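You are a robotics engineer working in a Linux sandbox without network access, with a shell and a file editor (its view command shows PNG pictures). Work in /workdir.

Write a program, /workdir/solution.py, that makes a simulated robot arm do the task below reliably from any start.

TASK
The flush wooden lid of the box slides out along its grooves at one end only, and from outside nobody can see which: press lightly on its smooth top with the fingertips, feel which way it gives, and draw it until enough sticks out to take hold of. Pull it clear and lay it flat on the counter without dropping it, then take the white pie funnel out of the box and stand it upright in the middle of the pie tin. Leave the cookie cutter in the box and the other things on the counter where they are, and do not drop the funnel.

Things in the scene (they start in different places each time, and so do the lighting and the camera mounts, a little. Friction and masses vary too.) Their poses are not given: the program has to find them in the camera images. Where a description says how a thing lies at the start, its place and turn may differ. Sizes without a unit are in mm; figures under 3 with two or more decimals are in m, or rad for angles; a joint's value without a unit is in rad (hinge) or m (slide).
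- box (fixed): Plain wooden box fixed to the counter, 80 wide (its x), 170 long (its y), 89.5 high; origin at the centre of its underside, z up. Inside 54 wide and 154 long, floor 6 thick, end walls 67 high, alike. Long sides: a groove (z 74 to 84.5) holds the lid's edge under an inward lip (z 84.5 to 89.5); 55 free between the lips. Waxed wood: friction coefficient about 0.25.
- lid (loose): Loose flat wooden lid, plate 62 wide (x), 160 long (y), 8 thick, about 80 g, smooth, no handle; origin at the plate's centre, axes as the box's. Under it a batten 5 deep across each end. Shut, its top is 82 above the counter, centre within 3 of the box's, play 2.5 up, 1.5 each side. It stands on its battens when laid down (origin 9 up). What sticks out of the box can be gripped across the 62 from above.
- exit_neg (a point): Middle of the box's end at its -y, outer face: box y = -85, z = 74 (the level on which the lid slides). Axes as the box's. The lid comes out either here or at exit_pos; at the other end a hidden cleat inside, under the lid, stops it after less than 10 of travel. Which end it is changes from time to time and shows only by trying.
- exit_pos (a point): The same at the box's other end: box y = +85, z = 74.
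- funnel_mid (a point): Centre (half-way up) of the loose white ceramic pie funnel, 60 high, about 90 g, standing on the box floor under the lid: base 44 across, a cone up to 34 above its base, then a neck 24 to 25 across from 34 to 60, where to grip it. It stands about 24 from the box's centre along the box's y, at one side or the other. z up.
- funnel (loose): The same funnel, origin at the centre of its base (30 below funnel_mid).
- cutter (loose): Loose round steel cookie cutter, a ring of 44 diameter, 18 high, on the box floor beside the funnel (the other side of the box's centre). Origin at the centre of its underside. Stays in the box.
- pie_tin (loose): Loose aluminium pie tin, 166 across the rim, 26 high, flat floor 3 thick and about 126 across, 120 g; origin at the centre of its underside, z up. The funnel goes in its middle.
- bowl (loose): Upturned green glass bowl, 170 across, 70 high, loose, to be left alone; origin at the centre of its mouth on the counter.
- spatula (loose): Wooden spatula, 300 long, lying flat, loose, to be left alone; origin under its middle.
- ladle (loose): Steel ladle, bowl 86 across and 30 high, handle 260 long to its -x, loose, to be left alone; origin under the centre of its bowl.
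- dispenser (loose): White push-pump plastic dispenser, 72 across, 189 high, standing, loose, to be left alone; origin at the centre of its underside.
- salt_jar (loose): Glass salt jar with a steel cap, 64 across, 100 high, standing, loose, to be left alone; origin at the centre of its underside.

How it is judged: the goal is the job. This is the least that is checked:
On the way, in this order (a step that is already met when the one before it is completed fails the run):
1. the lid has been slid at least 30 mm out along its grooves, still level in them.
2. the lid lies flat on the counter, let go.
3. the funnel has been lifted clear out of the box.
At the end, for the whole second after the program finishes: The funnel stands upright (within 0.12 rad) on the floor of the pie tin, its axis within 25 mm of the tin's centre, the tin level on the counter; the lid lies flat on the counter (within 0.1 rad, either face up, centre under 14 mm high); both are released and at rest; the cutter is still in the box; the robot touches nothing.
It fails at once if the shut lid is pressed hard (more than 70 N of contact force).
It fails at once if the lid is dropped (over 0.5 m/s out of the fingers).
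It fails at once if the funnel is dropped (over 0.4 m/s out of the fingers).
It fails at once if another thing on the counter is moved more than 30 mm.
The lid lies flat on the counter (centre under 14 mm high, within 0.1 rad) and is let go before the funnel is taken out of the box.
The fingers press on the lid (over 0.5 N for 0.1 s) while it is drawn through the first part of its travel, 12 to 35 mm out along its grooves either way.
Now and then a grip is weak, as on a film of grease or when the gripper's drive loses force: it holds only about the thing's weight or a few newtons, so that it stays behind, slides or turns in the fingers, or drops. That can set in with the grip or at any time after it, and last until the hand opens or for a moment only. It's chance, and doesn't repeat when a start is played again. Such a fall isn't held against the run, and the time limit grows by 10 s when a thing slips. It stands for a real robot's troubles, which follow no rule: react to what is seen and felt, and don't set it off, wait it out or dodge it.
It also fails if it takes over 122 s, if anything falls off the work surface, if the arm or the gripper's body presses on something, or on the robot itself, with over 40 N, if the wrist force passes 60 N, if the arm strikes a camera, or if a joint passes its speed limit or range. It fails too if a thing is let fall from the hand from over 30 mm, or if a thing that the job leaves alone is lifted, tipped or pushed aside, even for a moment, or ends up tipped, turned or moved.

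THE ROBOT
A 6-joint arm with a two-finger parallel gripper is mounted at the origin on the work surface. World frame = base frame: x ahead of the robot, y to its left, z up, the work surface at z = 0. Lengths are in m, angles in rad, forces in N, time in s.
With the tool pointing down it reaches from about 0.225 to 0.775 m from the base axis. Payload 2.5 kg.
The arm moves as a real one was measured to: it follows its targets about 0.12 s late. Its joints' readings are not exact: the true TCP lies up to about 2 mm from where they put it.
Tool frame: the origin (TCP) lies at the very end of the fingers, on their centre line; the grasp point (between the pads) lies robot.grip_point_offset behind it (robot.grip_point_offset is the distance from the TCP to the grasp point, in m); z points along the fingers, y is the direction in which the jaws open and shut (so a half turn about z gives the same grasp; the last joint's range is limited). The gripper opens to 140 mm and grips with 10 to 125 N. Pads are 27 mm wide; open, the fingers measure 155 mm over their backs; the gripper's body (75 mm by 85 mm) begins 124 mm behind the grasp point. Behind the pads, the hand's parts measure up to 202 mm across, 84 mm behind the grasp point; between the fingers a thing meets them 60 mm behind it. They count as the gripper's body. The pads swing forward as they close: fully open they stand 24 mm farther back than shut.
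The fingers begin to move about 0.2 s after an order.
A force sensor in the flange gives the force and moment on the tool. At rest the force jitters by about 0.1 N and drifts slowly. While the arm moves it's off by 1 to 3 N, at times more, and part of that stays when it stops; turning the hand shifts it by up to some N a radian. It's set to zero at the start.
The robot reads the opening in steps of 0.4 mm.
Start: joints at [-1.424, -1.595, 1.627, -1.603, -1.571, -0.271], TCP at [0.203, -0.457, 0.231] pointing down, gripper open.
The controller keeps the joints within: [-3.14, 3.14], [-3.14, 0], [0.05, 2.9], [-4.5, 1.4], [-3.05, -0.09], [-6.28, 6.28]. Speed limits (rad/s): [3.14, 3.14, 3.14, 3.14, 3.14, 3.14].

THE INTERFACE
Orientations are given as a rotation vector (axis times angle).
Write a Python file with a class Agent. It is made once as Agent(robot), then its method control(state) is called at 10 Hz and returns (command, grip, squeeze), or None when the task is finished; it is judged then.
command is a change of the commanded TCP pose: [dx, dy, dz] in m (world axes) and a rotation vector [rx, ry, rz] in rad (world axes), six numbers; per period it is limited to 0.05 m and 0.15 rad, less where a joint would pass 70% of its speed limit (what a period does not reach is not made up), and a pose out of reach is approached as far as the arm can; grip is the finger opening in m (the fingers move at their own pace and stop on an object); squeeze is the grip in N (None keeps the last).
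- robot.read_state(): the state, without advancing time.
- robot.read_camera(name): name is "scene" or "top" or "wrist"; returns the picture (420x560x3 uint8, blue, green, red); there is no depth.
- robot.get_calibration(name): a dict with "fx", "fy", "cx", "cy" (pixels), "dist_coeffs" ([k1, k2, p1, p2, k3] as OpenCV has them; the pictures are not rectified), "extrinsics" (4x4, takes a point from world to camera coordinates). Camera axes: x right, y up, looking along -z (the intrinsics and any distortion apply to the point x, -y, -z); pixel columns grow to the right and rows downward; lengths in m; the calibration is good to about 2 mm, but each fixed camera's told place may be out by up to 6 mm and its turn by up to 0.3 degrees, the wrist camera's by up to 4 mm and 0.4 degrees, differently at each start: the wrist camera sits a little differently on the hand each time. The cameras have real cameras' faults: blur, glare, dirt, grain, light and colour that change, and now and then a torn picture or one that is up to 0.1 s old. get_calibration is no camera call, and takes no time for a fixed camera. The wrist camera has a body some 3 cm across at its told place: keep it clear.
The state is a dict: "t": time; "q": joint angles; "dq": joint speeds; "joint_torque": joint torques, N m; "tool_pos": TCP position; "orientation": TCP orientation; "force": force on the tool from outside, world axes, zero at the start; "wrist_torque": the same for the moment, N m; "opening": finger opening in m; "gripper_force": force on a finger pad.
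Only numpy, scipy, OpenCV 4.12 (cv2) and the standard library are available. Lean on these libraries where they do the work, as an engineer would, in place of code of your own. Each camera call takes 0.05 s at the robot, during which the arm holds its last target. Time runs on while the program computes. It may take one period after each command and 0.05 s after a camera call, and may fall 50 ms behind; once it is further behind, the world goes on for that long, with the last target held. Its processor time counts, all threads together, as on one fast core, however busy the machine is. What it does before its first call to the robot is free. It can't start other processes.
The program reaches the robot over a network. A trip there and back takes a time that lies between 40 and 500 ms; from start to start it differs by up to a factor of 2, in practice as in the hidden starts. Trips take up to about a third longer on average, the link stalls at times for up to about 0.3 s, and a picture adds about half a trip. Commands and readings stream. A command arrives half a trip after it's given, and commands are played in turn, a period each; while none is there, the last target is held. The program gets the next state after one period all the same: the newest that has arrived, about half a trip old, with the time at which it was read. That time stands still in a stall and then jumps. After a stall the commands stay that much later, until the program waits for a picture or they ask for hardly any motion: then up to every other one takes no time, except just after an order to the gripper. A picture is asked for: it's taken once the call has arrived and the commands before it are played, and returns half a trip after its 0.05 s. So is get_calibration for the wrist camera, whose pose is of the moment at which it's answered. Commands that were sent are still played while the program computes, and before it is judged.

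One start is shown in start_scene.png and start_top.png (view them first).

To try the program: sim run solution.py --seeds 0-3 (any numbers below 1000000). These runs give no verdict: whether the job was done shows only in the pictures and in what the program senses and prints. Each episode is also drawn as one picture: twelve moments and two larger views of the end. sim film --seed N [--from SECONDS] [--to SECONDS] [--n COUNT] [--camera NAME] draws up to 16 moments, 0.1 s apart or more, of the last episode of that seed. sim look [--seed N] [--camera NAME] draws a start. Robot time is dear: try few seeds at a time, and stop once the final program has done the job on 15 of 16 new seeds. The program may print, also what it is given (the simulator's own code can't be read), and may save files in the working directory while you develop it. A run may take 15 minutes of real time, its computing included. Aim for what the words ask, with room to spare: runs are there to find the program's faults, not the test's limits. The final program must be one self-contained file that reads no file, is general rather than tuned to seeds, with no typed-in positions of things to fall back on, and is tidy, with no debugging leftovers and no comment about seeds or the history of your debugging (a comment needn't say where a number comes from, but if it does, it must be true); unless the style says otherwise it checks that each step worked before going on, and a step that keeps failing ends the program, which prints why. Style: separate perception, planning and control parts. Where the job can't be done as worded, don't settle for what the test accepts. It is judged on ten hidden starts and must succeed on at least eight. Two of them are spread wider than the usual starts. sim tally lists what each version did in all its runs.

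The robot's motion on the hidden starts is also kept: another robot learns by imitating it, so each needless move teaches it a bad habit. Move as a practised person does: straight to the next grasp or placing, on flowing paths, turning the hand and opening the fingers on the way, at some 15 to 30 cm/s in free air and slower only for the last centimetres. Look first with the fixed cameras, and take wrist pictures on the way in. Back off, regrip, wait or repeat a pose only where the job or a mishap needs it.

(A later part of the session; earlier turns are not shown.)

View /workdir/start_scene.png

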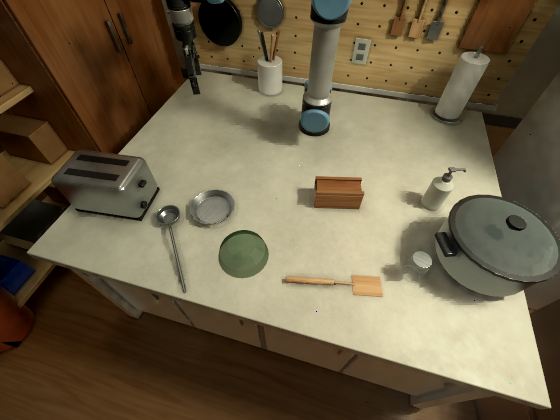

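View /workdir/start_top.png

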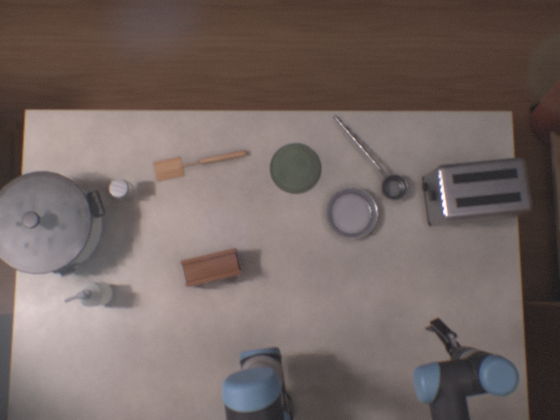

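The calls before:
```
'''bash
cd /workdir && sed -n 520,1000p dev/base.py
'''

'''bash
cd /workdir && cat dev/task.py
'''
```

```text
    print("lying", frame, round(evidence, 2))  # DBG
    if evidence > 0.9:
        return Funnel(frame.to_world(scene.floor_at(frame.to_world([FUNNEL_H / 2, 0, 0])) * UP), frame.yaw)
    return None


def find_funnel_in_box(view, box):
    base, contrast = find_standing_funnel(view, Grid((-0.03, 0.03), (-0.08, 0.08), 0.001, box), BOX_FLOOR, True)
    return base, contrast if abs(box.to_local(base)[0]) < 0.01 else 0.0


def refine_tin(view, near):
    grid = Grid((-0.16, 0.16), (-0.16, 0.16), 0.002, Frame(near[0], near[1], 0.0))
    rings = ring_evidence(view, grid, TIN_FLOOR_R, TIN_FLOOR) + ring_evidence(view, grid, TIN_R - 0.001, TIN_H)
    return grid.peak(rings / 2 * (np.hypot(grid.x, grid.y) < 0.07))


@dataclass
class Scene:
    """What the fixed cameras saw at the start."""
    views: tuple
    box: Frame
    tin: np.ndarray
    jar: np.ndarray | None = None    # if it stands near the lid's way out
    lid: Frame | None = None         # once it lies on the counter

    def anchor(self, box):
        """Takes over a better measured box, and corrects the top camera by the same shift."""
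        shift = np.array([box.x - self.box.x, box.y - self.box.y, 0.0])
        self.views[0].pose[:3, 3] += shift
        self.box, self.tin = box, self.tin + shift

    def clutter(self, grid):
        return clutter_raster(self.views, self.box, grid)

    def floor_at(self, point):
        """The level on which a thing at this place rests."""
        if distance_to_rectangle(point, self.box, BOX_W, BOX_L) < 0:
            return BOX_FLOOR
        if np.linalg.norm((point - self.tin)[:2]) < TIN_R:
            return TIN_FLOOR
        if self.lid is not None and distance_to_rectangle(point, self.lid, LID_W, LID_L) < 0:
            return LID_TOP_LAID
        return 0.0

    def occupied(self, points):
        """Which of these places the box, the tin, the jar or the laid lid take up."""
        taken = distance_to_box(points, self.box) < 0.003
        taken |= np.linalg.norm((points - self.tin)[..., :2], axis=-1) < TIN_R + 0.02
        if self.jar is not None:
            taken |= np.linalg.norm((points - self.jar)[..., :2], axis=-1) < JAR_R + 0.015
        if self.lid is not None:
            taken |= distance_to_rectangle(points, self.lid, LID_W, LID_L) < 0.01
        return taken

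    def jar_is_near(self, hand):
        return self.jar is not None and np.linalg.norm((hand - self.jar)[:2]) < JAR_R + 0.10

    def lies_on_counter(self, lid):
        outline = lid.to_world([[x, y, 0] for x in (-LID_W / 2, LID_W / 2) for y in np.linspace(-1, 1, 9) * LID_L / 2])
        return (lid.height < LID_TOP_LAID + 0.006 and abs(lid.pitch) < 0.06
                and np.linalg.norm((outline - self.tin)[:, :2], axis=1).min() > TIN_R)


def survey_scene(top, side):
    (box, box_contrast), (tin, tin_evidence) = find_box(top), find_tin(top, side)
    print("survey", round(box.x, 3), round(box.y, 3), round(box.yaw, 2), round(box_contrast, 2), tin, round(tin_evidence, 2))  # DBG
    return Scene((top, side), box, tin) if box_contrast > 0.35 and tin_evidence > 0.3 else None


# ------------------------------------------------------------------------------------------------
# Planning
# ------------------------------------------------------------------------------------------------

FREE_SPEED, CARRY_SPEED, ACCELERATION, TURN_RATE, TILT_RATE = 0.30, 0.22, 0.7, 1.3, 0.8
LID_GRIP_OUT = PAD_W / 2 + 0.006         # centre of the pads beyond the box's end
LID_CLEARANCE = 0.006                    # between box and lid once it is pulled out
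SWING_START = 0.050                      # length of lid still in the grooves when a swing begins
LID_BITE = 0.009                         # fingertips under the lid's top
FUNNEL_GRIP_H = FUNNEL_CONE_H + 0.003    # fingertips above the standing funnel's base
FUNNEL_DROOP = np.arctan2(FUNNEL_BASE_R - FUNNEL_NECK_R, FUNNEL_H)    # of its axis when it lies
LEAN = (np.pi / 2 + FUNNEL_DROOP) / 2    # the hand leans this far one way, then the other, to stand it up


@dataclass
class Leg:
    """A straight stretch of a path, rounded into the next one over the distance `blend`."""
    goal: np.ndarray
    speed: float
    blend: float = 0.02
    grip: float | None = None    # opening to order as the stretch begins


def hand_down(yaw):
    """The hand pointing down, jaws along the x axis of a frame with this yaw, camera at its -y."""
    return Rotation.from_rotvec(yaw * UP) * Rotation.from_matrix([[0, -1, 0], [-1, 0, 0], [0, 0, -1]])


def nearest_half_turn(orientation, current):
    """Of a grasp and the same grasp with the fingers swapped, the one that needs less turning."""
    swapped = orientation * Rotation.from_rotvec(np.pi * UP)
    return min(orientation, swapped, key=lambda choice: (choice * current.inv()).magnitude())


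def plan_path(start, orientation, legs, final_orientation=None, turn_legs=None, initial_speed=0.0):
    """(position, orientation, leg) for each period; the hand turns during the first `turn_legs` legs."""
    corners = [np.asarray(start, float)] + [np.asarray(leg.goal, float) for leg in legs]
    points, limits, owner = [corners[0]], [legs[0].speed], [0]
    u = np.linspace(0, 1, 41)[1:, None]
    for i, leg in enumerate(legs):
        corner = corners[i + 1]
        if i + 1 == len(legs):
            piece, speeds = points[-1] + u * (corner - points[-1]), np.full(len(u), leg.speed)
        else:
            back, ahead = points[-1] - corner, corners[i + 2] - corner
            enter = corner + back * min(0.9, leg.blend / (np.linalg.norm(back) + 1e-9))
            leave = corner + ahead * min(0.6, leg.blend / (np.linalg.norm(ahead) + 1e-9))
            piece = np.r_[points[-1] + u * (enter - points[-1]),
                          (1 - u) ** 2 * enter + 2 * u * (1 - u) * corner + u ** 2 * leave]
            speeds = np.r_[np.full(len(u), leg.speed), np.linspace(leg.speed, legs[i + 1].speed, len(u))]
        points += list(piece)
        limits += list(speeds)
        owner += [i] * len(piece)
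    points, speed = np.array(points), np.array(limits)
    ds = np.linalg.norm(np.diff(points, axis=0), axis=1) + 1e-9
    bend = np.linalg.norm(np.diff(np.diff(points, axis=0) / ds[:, None], axis=0), axis=1) / ds[1:]
    speed[1:-1] = np.minimum(speed[1:-1], np.sqrt(ACCELERATION / (bend + 1e-9)).clip(0.01))
    speed[0], speed[-1] = initial_speed, 0.0
    for i in range(1, len(speed)):
        speed[i] = min(speed[i], np.sqrt(speed[i - 1] ** 2 + 2 * ACCELERATION * ds[i - 1]))
    for i in range(len(speed) - 2, -1, -1):
        speed[i] = min(speed[i], np.sqrt(speed[i + 1] ** 2 + 2 * ACCELERATION * ds[i]))
    durations = 2 * ds / (speed[1:] + speed[:-1])

    turn = np.zeros(3) if final_orientation is None else (final_orientation * orientation.inv()).as_rotvec()
    turning = np.array(owner[1:]) < (turn_legs or len(legs))
    turn_time = 1.5 * np.linalg.norm(turn / [TILT_RATE, TILT_RATE, TURN_RATE])
    durations[turning] *= max(1.0, turn_time / durations[turning].sum())
    times = np.r_[0, np.cumsum(durations)]
    ticks = np.linspace(0, times[-1], max(1, int(np.ceil(times[-1] / PERIOD))) + 1)[1:]
    share = np.clip(ticks / durations[turning].sum(), 0, 1)
    positions = np.transpose([np.interp(ticks, times, axis) for axis in points.T])
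    owners = np.array(owner)[np.searchsorted(times, ticks).clip(max=len(owner) - 1)]
    return [(position, Rotation.from_rotvec(turn * s * s * (3 - 2 * s)) * orientation, legs[i])
            for position, s, i in zip(positions, share, owners)]


def within_reach(points):
    radius = np.hypot(points[..., 0], points[..., 1])
    return (radius > 0.30) & (radius < 0.74) & (points[..., 0] > 0.22)


def cheapest(grid, cost, usable):
    if not usable.any():
        raise TaskFailed("there is no free place on the counter within reach")
    return grid.peak(np.where(usable, -cost, -np.inf))[0]


def plan_lid_grasp(lid, box):
    """Where the fingertips take the lid: as near its middle as the box allows."""
    along = np.linspace(-1, 1, 161) * LID_L / 2
    spine = lid.to_world([[0, y, 0] for y in along])
    free = distance_to_box(spine, box) > LID_GRIP_OUT - 0.0005
    bite = LID_BITE + (0.005 if lid.protrusion is None else 0.0)    # a loose lid's height is less sure
    grasp = spine[np.where(free, abs(along), np.inf).argmin()] - bite * UP
    return np.r_[grasp[:2], max(grasp[2], LID_TOP_LAID - LID_BITE)]


def plan_lid_carry(hand, spot, scene):
    """Legs from the hand's place to above the spot: straight there, or up and over box and jar."""
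    start, end = scene.box.to_local(hand), scene.box.to_local(spot)
    if abs(end[1]) < abs(start[1]) - 0.002 or scene.jar_is_near(hand):
        height = max(hand[2], JAR_H + 0.03)
        return [Leg(np.r_[hand[:2], height], 0.18, 0.022), Leg(spot + height * UP, CARRY_SPEED, 0.03)]
    height = hand[2] + (0.012 if abs(end[0] - start[0]) > 0.03 else 0.0)
    return [Leg(spot + height * UP, CARRY_SPEED, 0.035)]


def plan_lid_swing(box, direction, jar):
    """Frames that take the lid out past a jar in its way; none are needed if it isn't.

    The less of the lid is left in the grooves, the farther their play lets it turn aside.
    """
    def clearance(frames):
        beyond = [np.maximum(abs(frame.to_local(jar)[:2]) - [LID_W / 2, LID_L / 2], 0) for frame in frames]
        return np.linalg.norm(beyond, axis=1).min() - JAR_R

    straight = box.to_world([0, direction * ((BOX_L + LID_L) / 2 + LID_CLEARANCE), 0])
    if jar is None or clearance([Frame(straight[0], straight[1], box.yaw)]) > 0.003:
        return []
    side, slot = -np.sign(box.to_local(jar)[0]), GROOVE_SPAN - 0.0006
    stations = []    # (length of the lid's edge left in the groove, turn)
    for left in np.r_[np.arange(SWING_START, 0.027, -0.003), np.arange(0.026, 0.018, -0.0015)]:
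        stations.append((left, np.arctan2(left, LID_W) - np.arccos(min(slot / np.hypot(left, LID_W), 1.0))))
    stations += list(np.linspace(stations[-1], (0.012, 0.4), 9)[1:]) + list(np.linspace((0.012, 0.4), (-0.008, 0.4), 6)[1:])
    frames = []
    for left, turn in stations:
        x = slot / 2 + (LID_L / 2 - left) * np.sin(turn) - LID_W / 2 * np.cos(turn)
        y = BOX_L / 2 + (LID_L / 2 - left) * np.cos(turn) + LID_W / 2 * np.sin(turn)
        centre = box.to_world([side * x, direction * y, 0])
        frames.append(Frame(centre[0], centre[1], box.yaw - side * direction * turn))
    print("swing clearance", clearance(frames))  # DBG
    if clearance(frames) < -0.004:
        raise TaskFailed("the salt jar stands in the lid's way: the lid cannot come out without pushing it")
    return frames


def choose_lid_spot(scene, lid_centre, hand_offset):
    """The nearest bare patch for the lid, turned like the box, with room for the fingers beside it.

    `hand_offset` is where the hand holds the lid, from its centre along the box's y.
    """
    grid = Grid((-0.45, 0.45), (-0.50, 0.50), 0.005, scene.box)
    ground = grid.points(0.0)
    x, y = kernel_coordinates(0.14, grid.cell)
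    lid = (abs(x) < LID_W / 2 + 0.01) & (abs(y) < LID_L / 2 + 0.01)
    hand = (abs(x) < 0.085) & (abs(y - hand_offset) < 0.03)
    room = (np.hypot(x, y - hand_offset) < 0.09) | (abs(x) < LID_W / 2 + 0.03) & (abs(y) < LID_L / 2 + 0.03)
    tin = np.linalg.norm(ground - scene.tin, axis=-1) < TIN_R + 0.02
    taken = correlate(scene.occupied(ground), lid | hand) > 0.5
    clutter = scene.clutter(grid)

    start = scene.box.to_local(lid_centre)
    row, column = abs(grid.x[:, 0] - start[0]).argmin(), abs(grid.y[0] - start[1]).argmin()
    passed = np.cumsum(correlate(clutter * ~tin, lid / lid.sum())[:, column]) * grid.cell
    cost = (np.hypot(grid.x - start[0], grid.y - start[1]) + 3.0 * correlate(clutter, room / room.sum())
            + 2.0 * abs(passed - passed[row])[:, None])
    usable = ~taken & within_reach(ground + scene.box.axes[:, 1] * hand_offset) & (grid.y * start[1] >= 0)
    cost += 0.08 * (abs(grid.y) < abs(start[1]))    # the way back leads over the box
    return cheapest(grid, cost, usable)


def plan_standing_grasp(funnel, box, current):
    """Pose of the hand round the neck of a standing funnel, the fingers clear of the box's walls."""
    local = box.to_local(funnel.base)
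    orientation = hand_down(box.yaw + np.pi / 2)
    if distance_to_box(funnel.base, box) < 0:
        local[1] = np.clip(local[1], -0.043, 0.043)
    elif abs(local[0]) < BOX_W / 2 + 0.02 and abs(local[1]) < BOX_L / 2 + 0.08:
        orientation = hand_down(box.yaw)
    return box.to_world(local) + FUNNEL_GRIP_H * UP, nearest_half_turn(orientation, current)


def plan_lying_grasp(funnel, lean, current):
    """Pose of the hand across the neck of a lying funnel, leaning towards the neck's end."""
    frame = Frame(funnel.base[0], funnel.base[1], funnel.heading)
    upright = nearest_half_turn(hand_down(funnel.heading + np.pi / 2), current)
    clearance = 0.002 + PAD_W / 2 * np.sin(lean)
    position = frame.to_world([0.046 - 0.008 * np.sin(lean), 0, funnel.base[2] + clearance])
    return position, Rotation.from_rotvec(lean * frame.axes[:, 1]) * upright


def plan_standing_up(funnel, position, orientation, tin):
    """Pose of the hand that stands a funnel, gripped lying at the given pose, in the tin."""
    frame = Frame(funnel.base[0], funnel.base[1], funnel.heading)
    base = frame.to_world([0, 0, funnel.base[2] + FUNNEL_BASE_R * np.cos(FUNNEL_DROOP)])
    away = np.arctan2(tin[1], tin[0]) - np.radians(125)     # the wrist ends up on the robot's side
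    turn = Rotation.from_rotvec((away + np.pi - funnel.heading) * UP) * Rotation.from_rotvec(-2 * LEAN * frame.axes[:, 1])
    return tin + TIN_FLOOR * UP + turn.apply(position - base), turn * orientation


def choose_funnel_spot(scene):
    """A bare patch on which to lay the funnel, neck to the left, with room for the leaning hand."""
    grid = Grid((0.10, 0.90), (-0.70, 0.70), 0.005)
    ground = grid.points(0.0)
    x, y = kernel_coordinates(0.26, grid.cell)
    near = (abs(x) < 0.08) & (y > -0.04) & (y < 0.12)
    lean = (abs(x) < 0.08) & (y > -0.04)
    taken = (correlate(scene.occupied(ground), near) + correlate(distance_to_box(ground, scene.box) < 0, lean)) > 0.5
    cost = np.hypot(grid.x - 0.42, grid.y + 0.1) + 2.5 * correlate(scene.clutter(grid), lean / lean.sum())
    usable = ~taken & within_reach(ground) & (grid.x > 0.31) & (grid.y < 0.25)
    return Funnel(cheapest(grid, cost, usable), np.pi / 2)


# ------------------------------------------------------------------------------------------------
# Control
# ------------------------------------------------------------------------------------------------

GUARD_FORCE = 15.0
PRESS_SQUEEZE = 25.0
HOLD_SQUEEZE = 16.0     # low enough that a thing that meets something slips before the wrist overloads


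class Arm:
    """Keeps the commanded pose and grip.  Its motions are generators that yield once per period."""

    def __init__(self, robot, state):
        self.robot, self.state = robot, state
        self.position = np.array(state["tool_pos"], float)
        self.orientation = Rotation.from_rotvec(state["orientation"])
        self.grip, self.squeeze = FULL_OPENING, PRESS_SQUEEZE
        self.calibrations = {name: robot.get_calibration(name) for name in ("top", "scene", "wrist")}
        self.mount = np.linalg.inv(self.calibrations["wrist"]["extrinsics"] @ self.measured_pose())

    def measured_pose(self):
        return pose_matrix(self.state["tool_pos"], Rotation.from_rotvec(self.state["orientation"]))

    def look(self, name):
        image = self.robot.read_camera(name)
        self.state = self.robot.read_state()
        calibration = self.calibrations[name]
        if name != "wrist":
            return View(image, calibration, np.linalg.inv(calibration["extrinsics"]))
        tool = self.measured_pose()
        return View(image, calibration, tool @ self.mount, tool, self.state["opening"])

    def step(self, position, orientation=None):
        orientation = self.orientation if orientation is None else orientation
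        command = np.r_[position - self.position, (orientation * self.orientation.inv()).as_rotvec()]
        self.position, self.orientation = np.array(position, float), orientation
        self.state = yield command, self.grip, self.squeeze

    def hold(self, duration):
        for _ in range(round(duration / PERIOD)):
            yield from self.step(self.position)

    def wait_until(self, condition, timeout):
        for _ in range(round(timeout / PERIOD)):
            if condition():
                return True
            yield from self.step(self.position)
        return condition()

    def move(self, legs, stop=lambda: False, **options):
        """Follows the legs; returns False if `stop` cut the motion short."""
        for position, orientation, leg in plan_path(self.position, self.orientation, legs, **options):
            if stop():
                return False
            if leg.grip is not None:
                self.grip = leg.grip
            yield from self.step(position, orientation)
        return True

    def guarded_move(self, legs, stop=lambda: False, **options):
        """A move that also stops at an unexpected push, and then eases off it."""
        rest = np.array(self.state["force"])

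        def pushed():
            return np.linalg.norm(self.state["force"] - rest) > GUARD_FORCE

        if (yield from self.move(legs, lambda: stop() or pushed(), **options)):
            return True
        if pushed():
            yield from self.move([Leg(np.array(self.state["tool_pos"]), CARRY_SPEED)])
        return False

    def glance(self, settle=0.2):
        """A wrist picture, once the arm has caught up with its target."""
        yield from self.hold(settle)
        view = self.look("wrist")
        if np.linalg.norm(self.state["tool_pos"] - self.position) > 0.004 and abs(self.state["dq"]).max() < 0.01:
            self.position = np.array(self.state["tool_pos"], float)     # the target was out of reach
            self.orientation = Rotation.from_rotvec(self.state["orientation"])
        return view

    def feel_down(self, touched, lead, lowest):
        """Sinks until `touched`.  The target is never more than `lead` under the last reported
        height, which bounds the contact force however late the readings come."""
        for _ in range(150):
            height = self.state["tool_pos"][2]
            if touched() or height < lowest:
                break
            yield from self.step(np.r_[self.position[:2], min(self.position[2], height - lead)])
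        return touched()

    def holds(self, width):
        return -0.006 < self.state["opening"] + OPENING_SHORTFALL - width < 0.014

    def holds_firmly(self, width):
        return self.holds(width) and self.state["gripper_force"] > self.squeeze / 2

    def close_on(self, width):
        """Closes the fingers on a thing of this width, anew if the grip feels weak; True if held."""
        opening = self.grip
        for _ in range(3):
            self.grip, self.squeeze = max(width - 0.022, 0.0), HOLD_SQUEEZE
            yield from self.hold(0.3)
            yield from self.wait_until(lambda: self.state["opening"] < width + 0.012, 2.0)
            touched = self.state["t"]
            yield from self.wait_until(lambda: self.holds_firmly(width) or self.state["t"] > touched + 0.35, 1.0)
            if self.holds_firmly(width) or not self.holds(width):
                break
            print("The grip is weak; gripping again.")
            yield from self.release(opening)
            yield from self.wait_until(lambda: not self.holds(width), 1.5)
        return self.holds_firmly(width)

    def release(self, opening):
        self.grip = opening
        yield from self.hold(0.3)


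#TASK

class Agent:
    def __init__(self, robot):
        self.robot, self.steps = robot, None

    def control(self, state):
        try:
            if self.steps is None:
                self.steps = Job(Arm(self.robot, state)).run()
                return next(self.steps)
            return self.steps.send(state)
        except StopIteration:
            print("Done: the lid lies on the counter and the funnel stands in the tin.")
        except TaskFailed as reason:
            print(f"Stopped: {reason}")
        return None
```

```text
SENSOR_TO_TIP = 0.31             # lever that turns a drag on the fingertips into wrist torque
FEEL_SPEED, DRAW_SPEED, TOUCH_SPEED = 0.02, 0.08, 0.03
LID_DRAW = 0.076                 # leaves the lid's centre just inside the box, so that it stays level
LID_OPENING, FUNNEL_OPENING = 0.090, 0.044
ATTEMPTS = 4


class Job:
    """The steps of the task, each with its check and its recovery."""

    def __init__(self, arm):
        self.arm, self.scene = arm, None
        self.height_error = 0.0      # reported less true height of the TCP, learnt on the lid

    @property
    def box(self):
        return self.scene.box

    def run(self):
        self.survey()
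        yield from self.approach_box()
        direction, protrusion = yield from self.slide_lid_open()
        yield from self.remove_lid(direction, protrusion)
        yield from self.transfer_funnel()

    def survey(self):
        for _ in range(ATTEMPTS):
            self.scene = survey_scene(self.arm.look("top"), self.arm.look("scene"))
            if self.scene is not None:
                return
        raise TaskFailed("the fixed cameras do not show both the box and the pie tin")

    def approach_box(self):
        """Goes above the box and measures it against the hand's own fingertips."""
        arm = self.arm
        yield from arm.move([Leg(self.box.to_world([0, 0, 0.15]), FREE_SPEED)],
                            final_orientation=hand_down(self.box.yaw))
        for attempt in range(ATTEMPTS):
            view = yield from arm.glance(0.3)
            mount = calibrate_mount(view)
            if mount is not None:
                arm.mount, view.pose = mount, view.tool @ mount
            box = refine_box(view, self.box)
            if box is not None and (mount is not None or attempt == ATTEMPTS - 1):
                self.scene.anchor(box)
                return
        raise TaskFailed("the wrist camera does not show the box's outline")

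    # The lid

    def slide_lid_open(self):
        """Draws the lid out with the fingertips; returns its direction and how far it sticks out."""
        arm = self.arm
        rest_torque = np.array(arm.state["wrist_torque"])
        yield from self.press_lid([])
        direction, distance, speed = yield from self.feel_for_exit(rest_torque)
        for _ in range(ATTEMPTS):
            drawn = arm.position + self.box.axes[:, 1] * direction * distance
            above_grip = self.box.to_world([0, direction * (BOX_L / 2 + LID_GRIP_OUT), BOX_H + 0.012])
            yield from arm.move([Leg(drawn, DRAW_SPEED, 0.002), Leg(drawn + 0.014 * UP, 0.1, 0.005),
                                 Leg(above_grip, 0.1, grip=LID_OPENING)], initial_speed=speed)
            protrusion = measure_protrusion((yield from arm.glance(0.3)), self.box, direction) or 0.0
            print("protrusion", direction, round(protrusion, 4))  # DBG
            if protrusion > LID_GRIP_OUT + PAD_W:
                return direction, protrusion
            if protrusion < 0.03:
                direction, protrusion = -direction, -0.006
            distance, speed = LID_DRAW - protrusion, 0.0
            yield from self.press_lid([Leg(self.box.to_world([0, 0, BOX_H + 0.015]), 0.12, 0.008, grip=0.0)])
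        raise TaskFailed("the lid does not slide out at either end")

    def press_lid(self, way_in):
        arm = self.arm
        clear = yield from arm.guarded_move(
            way_in + [Leg(self.box.to_world([0, 0, BOX_H + 0.005]), 0.11, 0.005, grip=0.0),
                      Leg(self.box.to_world([0, 0, LID_TOP + 0.0004]), TOUCH_SPEED)],
            final_orientation=hand_down(self.box.yaw), turn_legs=1)
        touched = clear and (yield from arm.feel_down(lambda: self.pressure() > 3.0, 0.0009, LID_TOP - 0.004))
        if not touched or arm.state["tool_pos"][2] > LID_TOP + 0.004:
            yield from arm.move([Leg(arm.position + 0.03 * UP, 0.1)])
            raise TaskFailed("the fingertips did not meet the lid at the height of its top")
        self.height_error = arm.state["tool_pos"][2] - LID_TOP
        yield from arm.step(np.r_[arm.position[:2], arm.state["tool_pos"][2] - 0.0008])

    def pressure(self):
        """The force with which the two shut fingertips press on the lid."""
        return 2 * self.arm.state["gripper_force"]

    def feel_for_exit(self, rest_torque):
        """Strokes the lid one way; returns the direction, distance and speed with which to draw on.

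        A sliding lid drags with the waxed grooves' friction.  Once the cleat stops it, the
        fingertips skid on its top and the drag steps up.
        """
        arm, box = self.arm, self.box
        start = box.to_local(arm.position)[1]
        sliding, skids, stopped_at = None, 0, 0.0
        for _ in range(24):
            yield from arm.step(arm.position + box.axes[:, 1] * FEEL_SPEED * PERIOD)
            travel = box.to_local(arm.state["tool_pos"])[1] - start
            if travel < 0.001:
                continue
            drag = (rest_torque - arm.state["wrist_torque"]) @ box.axes[:, 0] / SENSOR_TO_TIP
            friction = drag / max(self.pressure(), 1.0)
            sliding = sliding or friction
            print(f"{travel*1e3:.1f}:{friction:.2f}/{self.pressure():.0f}", end=" ")  # DBG
            if friction > min(1.3 * sliding, 0.42):
                skids += 1
            else:
                skids, stopped_at = 0, travel
            if skids >= 2:
                return -1, LID_DRAW + min(stopped_at + 0.001, 0.008), 0.0
            if travel > 0.012 and not skids:
                break
        return 1, LID_DRAW - (box.to_local(arm.position)[1] - start), FEEL_SPEED

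    def remove_lid(self, direction, protrusion):
        """Takes the lid out of its grooves and lays it down, going after it if it slips."""
        scene = self.scene
        scene.jar = find_jar(*scene.views, self.box, direction, scene.tin)
        swing = plan_lid_swing(self.box, direction, scene.jar)
        lid = lid_in_grooves(self.box, direction, protrusion)
        for attempt in range(ATTEMPTS + 1):
            offset, left = None, None
            if (yield from self.grip_lid(lid)):
                if lid.protrusion is None:
                    offset = yield from self.lift_lid(lid)
                else:
                    offset, left = yield from self.pull_lid(lid, direction, swing)
            if offset is not None and (yield from self.lay_lid(offset, 0.005 if attempt else 0.0)):
                return
            print("The lid slipped; taking it again.")
            yield from self.arm.release(LID_OPENING)
            lid = left or (yield from self.look_for_lid(direction, offset is None and lid.protrusion is not None))
            if scene.lies_on_counter(lid):
                scene.lid = lid.frame
                return
        raise TaskFailed("the lid keeps slipping out of the fingers")

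    def grip_lid(self, lid):
        arm = self.arm
        grasp = plan_lid_grasp(lid, self.box) + (self.height_error - pad_setback(LID_W)) * UP
        legs = [Leg(grasp, 0.1, grip=LID_OPENING)]
        if arm.position[2] > BOX_H + 0.02:
            legs = [Leg(np.r_[grasp[:2], BOX_H + 0.025], 0.15, 0.015, grip=LID_OPENING),
                    Leg(grasp + 0.025 * UP, 0.1, 0.0), Leg(grasp, TOUCH_SPEED)]
        yield from arm.guarded_move(legs, final_orientation=hand_down(lid.frame.yaw), turn_legs=1)
        return (yield from arm.close_on(LID_W))

    def lift_lid(self, lid):
        """Lifts a loose lid; returns where along it the hand is, from its centre, or None if lost."""
        arm = self.arm
        lift = [Leg(np.r_[arm.position[:2], JAR_H + 0.03], 0.12)]
        held = yield from arm.guarded_move(lift, lambda: not arm.holds(LID_W))
        return lid.frame.to_local(arm.position)[1] if held else None

    def pull_lid(self, lid, direction, swing):
        """Pulls the gripped lid out of its grooves, and sees whether it came along.

        Returns where along the lid the hand is, from its centre, or None if the lid slipped;
        and the lid if it is seen to be left in the grooves.
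        """
        arm, box = self.arm, self.box
        protrusion = lid.protrusion
        wanted = max(LID_L - SWING_START, protrusion) if swing else LID_L + LID_CLEARANCE
        outward = direction * (box.axes[:, 1] * np.cos(lid.pitch) + np.sin(lid.pitch) * UP)
        for rise, held in ((0.001, arm.holds_firmly), (0.0, arm.holds)):
            goal = arm.position + outward * (wanted - protrusion) + rise * UP
            yield from arm.guarded_move([Leg(goal, 0.12)], lambda: not held(LID_W))
            top = arm.position[2] - self.height_error + pad_setback(LID_W) + LID_BITE
            protrusion = measure_protrusion((yield from arm.glance()), box, direction, top, lid.pitch)
            print("pulled", protrusion, arm.state["opening"], arm.state["gripper_force"])  # DBG
            if protrusion is None or not arm.holds(LID_W):
                return None, None
            protrusion /= np.cos(lid.pitch)
            if protrusion > wanted - 0.004:
                offset = box.to_local(arm.position)[1] - direction * (BOX_L / 2 + protrusion - LID_L / 2)
                return offset if (yield from self.swing_lid(swing, offset, direction)) else None, None
            if protrusion < LID_L - 0.02 and not arm.holds_firmly(LID_W):
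                return None, lid_in_grooves(box, direction, protrusion)
        return None, None

    def swing_lid(self, frames, offset, direction):
        arm = self.arm
        for frame in frames:
            position = frame.to_world([0, offset, arm.position[2]])
            if direction * (position - arm.position) @ self.box.axes[:, 1] > -0.001:
                yield from arm.step(position, hand_down(frame.yaw))
        return arm.holds(LID_W)

    def lay_lid(self, offset, doubt):
        """Carries the lid to a bare patch and lets go once the counter bears it."""
        arm, box = self.arm, self.box
        middle = choose_lid_spot(self.scene, arm.position - offset * box.axes[:, 1], offset)
        spot = middle + offset * box.axes[:, 1]
        print("spot", box.to_local(spot), spot)  # DBG
        place = spot + (LID_TOP_LAID - LID_BITE - pad_setback(LID_W)) * UP
        if not (yield from self.set_down(plan_lid_carry(arm.position, spot, self.scene), place, hand_down(box.yaw), LID_W, doubt)):
            return False
        yield from arm.release(LID_OPENING)
        self.scene.lid = Frame(middle[0], middle[1], box.yaw)
        return True

    def set_down(self, way_in, place, orientation, width, doubt):
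        """Carries a held thing along `way_in` and lowers it until it is felt to rest; False if lost.

        `place` is where the hand should then be, and `doubt` how much higher that might be.
        """
        arm = self.arm
        place = place + self.height_error * UP
        near, unloaded = doubt + 0.005, [arm.state["force"][2]]

        def lost():
            if arm.state["tool_pos"][2] > place[2] + 0.03:
                unloaded.append(arm.state["force"][2])
            return not arm.holds(width)

        def resting():
            height = arm.state["tool_pos"][2] - place[2]
            load = arm.state["force"][2] - np.median(unloaded[-5:])
            return height < near and load > 3.0 or height < 0.03 and load > 8.0

        for _ in range(2):
            descent = [Leg(place + (doubt + 0.012) * UP, 0.15, 0.0), Leg(place + doubt * UP, TOUCH_SPEED)]
            yield from arm.guarded_move(way_in + descent, lost, final_orientation=orientation, turn_legs=len(way_in))
            if np.linalg.norm(arm.position - place) < 0.035:
                yield from arm.feel_down(lambda: lost() or resting(), 0.001 if doubt else 0.0007, place[2] - 0.025)
            print("set down", resting(), lost(), round((arm.state["tool_pos"][2] - place[2]) * 1e3, 1), arm.state["force"].round(1), arm.state["t"])  # DBG
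            if lost() or resting():
                return not lost()
            above = max(arm.position[2], BOX_H) + 0.05
            way_in = [Leg(np.r_[arm.position[:2], above], 0.1), Leg(np.r_[place[:2], above], CARRY_SPEED)]
        raise TaskFailed("something is in the way of the place where the thing in the hand should go")

    def look_for_lid(self, direction, at_exit):
        arm, box = self.arm, self.box
        beyond_exit = box.to_world([0, direction * (BOX_L / 2 + 0.05), 0])
        near = beyond_exit if at_exit else np.r_[arm.state["tool_pos"][:2], 0.0]
        yield from arm.move([Leg(np.r_[arm.position[:2], max(arm.position[2], 0.12)], 0.2)])
        lid = None
        for _ in range(ATTEMPTS):
            orientation = hand_down(box.yaw)
            vantage = near + 0.17 * UP - orientation.apply([0.04, -0.02, 0])
            yield from arm.move([Leg(vantage, 0.2, grip=FULL_OPENING)], final_orientation=orientation)
            view = yield from arm.glance(0.4)
            lid = find_lid_in_grooves(view, box, direction) or find_loose_lid(view, box, near)
            print("loose lid", lid, lid and box.to_local(lid.to_world([0, 0, 0])))  # DBG
            centre = beyond_exit if lid is None else lid.frame.to_world([0, 0, 0])
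            if lid is not None and (lid.protrusion is not None or np.linalg.norm(centre - near) < 0.03):
                break
            near = centre
        if lid is None:
            raise TaskFailed("the lid slipped and cannot be found")
        return lid

    # The funnel

    def transfer_funnel(self):
        """Stands the funnel in the middle of the tin, going after it if it slips."""
        funnel = yield from self.look_into_box()
        staged = None
        for _ in range(2 * ATTEMPTS):
            if funnel.heading is None:
                placed = yield from self.place_standing(funnel)
            elif self.scene.floor_at(funnel.base) == BOX_FLOOR:
                raise TaskFailed("the funnel fell over inside the box, where the fingers cannot get round it")
            elif staged is not None and np.linalg.norm(funnel.base - staged.base) < 0.04:
                placed = yield from self.stand_up(funnel)
            else:
                staged = choose_funnel_spot(self.scene)
                placed = yield from self.move_lying(funnel, staged)
            if not placed:
                print("The funnel slipped; looking for it.")
            funnel = yield from self.look_for_funnel()
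            print("funnel", funnel, funnel.base - self.scene.tin, self.arm.state["t"])  # DBG
            if funnel.heading is None and np.linalg.norm((funnel.base - self.scene.tin)[:2]) < 0.016:
                return
        raise TaskFailed("the funnel does not come to stand in the middle of the tin")

    def look_into_box(self):
        arm, box = self.arm, self.box
        rise = np.r_[arm.position[:2], max(arm.position[2], 0.14)]
        yield from arm.move([Leg(rise, 0.25, 0.04), Leg(box.to_world([-0.025, 0, 0.14]), 0.25, grip=FUNNEL_OPENING)],
                            final_orientation=hand_down(box.yaw + np.pi / 2))
        for _ in range(2):
            base, contrast = find_funnel_in_box((yield from arm.glance()), box)
            print("in box", box.to_local(base), round(contrast, 2))  # DBG
            if contrast > 0.12:
                return Funnel(base)
        return (yield from self.look_for_funnel())

    def grip_funnel(self, position, orientation):
        """Comes in along the fingers' direction and closes on the neck."""
        arm = self.arm
        position = position + self.height_error * UP
        back = -orientation.apply(UP)
        entry = position + back * (BOX_H + 0.02 - position[2]) / back[2] if back[2] > 0.99 else position + 0.08 * back
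        legs = [Leg(entry, 0.18, 0.015, grip=FUNNEL_OPENING), Leg(position, 0.12)]
        if position[2] < FUNNEL_CONE_H:
            legs[1:] = [Leg(position + 0.03 * back, 0.1, 0.0), Leg(position, TOUCH_SPEED)]
        yield from arm.guarded_move(legs, final_orientation=orientation, turn_legs=1)
        return (yield from arm.close_on(2 * FUNNEL_NECK_R))

    def carry_funnel(self, position, orientation, lift, arrive, doubt=0.0):
        """Lifts the funnel, sets it down with the hand at this pose, and lets go."""
        arm = self.arm
        way = [Leg(np.r_[arm.position[:2], lift], 0.18, 0.028), Leg(np.r_[position[:2], arrive], CARRY_SPEED, 0.05)]
        if not (yield from self.set_down(way, position, orientation, 2 * FUNNEL_NECK_R, doubt)):
            return False
        yield from arm.release(FUNNEL_OPENING + 0.012)
        return True

    def place_standing(self, funnel):
        if not (yield from self.grip_funnel(*plan_standing_grasp(funnel, self.box, self.arm.orientation))):
            return False
        place = self.scene.tin + (TIN_FLOOR + FUNNEL_GRIP_H) * UP
        return (yield from self.carry_funnel(place, None, 0.168, 0.125))

    def move_lying(self, funnel, spot):
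        if not (yield from self.grip_funnel(*plan_lying_grasp(funnel, 0.0, self.arm.orientation))):
            return False
        turned = Rotation.from_rotvec((spot.heading - funnel.heading) * UP) * self.arm.orientation
        return (yield from self.carry_funnel(*plan_lying_grasp(spot, 0.0, turned), 0.14, 0.12, 0.003))

    def stand_up(self, funnel):
        grasp = plan_lying_grasp(funnel, LEAN, self.arm.orientation)
        if not (yield from self.grip_funnel(*grasp)):
            return False
        return (yield from self.carry_funnel(*plan_standing_up(funnel, *grasp, self.scene.tin), 0.18, 0.15, 0.008))

    def look_for_funnel(self):
        """Withdraws the hand and finds the funnel: where the hand was, or else along its way."""
        arm, scene = self.arm, self.scene
        near = np.r_[arm.state["tool_pos"][:2], 0.0]
        back = -arm.orientation.apply(UP)
        level = Rotation.align_vectors([UP], [back])[0] * arm.orientation
        yield from arm.move([Leg(np.r_[arm.position[:2], max(arm.position[2], 0.13)], 0.2,
                                 grip=max(arm.grip, FUNNEL_OPENING))])
        if back[2] > 0.99:
            view = yield from arm.glance(0.3)
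            self.update_tin(view, near)
            funnel = find_funnel(view, scene, near, 0.06)
            if funnel is not None and funnel.heading is None:
                return funnel
        box_centre = self.box.to_world([0, 0, 0])
        for place in (near, box_centre, (box_centre + scene.tin) / 2, scene.tin, near):
            for height, reach in ((0.17, 0.15), (0.13, 0.07)):
                vantage = np.r_[place[:2], height] - level.apply([0.05, -0.02, 0])
                yield from arm.move([Leg(vantage, 0.25, grip=FULL_OPENING)], final_orientation=level)
                view = yield from arm.glance(0.3)
                self.update_tin(view, place)
                funnel = find_funnel(view, scene, place, reach)
                if funnel is None:
                    break
                if np.linalg.norm((funnel.base - place)[:2]) < 0.06:
                    return funnel
                place = funnel.base
        raise TaskFailed("the funnel cannot be found")

    def update_tin(self, view, place):
        if np.linalg.norm((place - self.scene.tin)[:2]) < TIN_R:
            centre, evidence = refine_tin(view, self.scene.tin)
            print("tin moved by", centre - self.scene.tin, round(evidence, 2))  # DBG
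            if evidence > 0.4:
                self.scene.tin = centre
```

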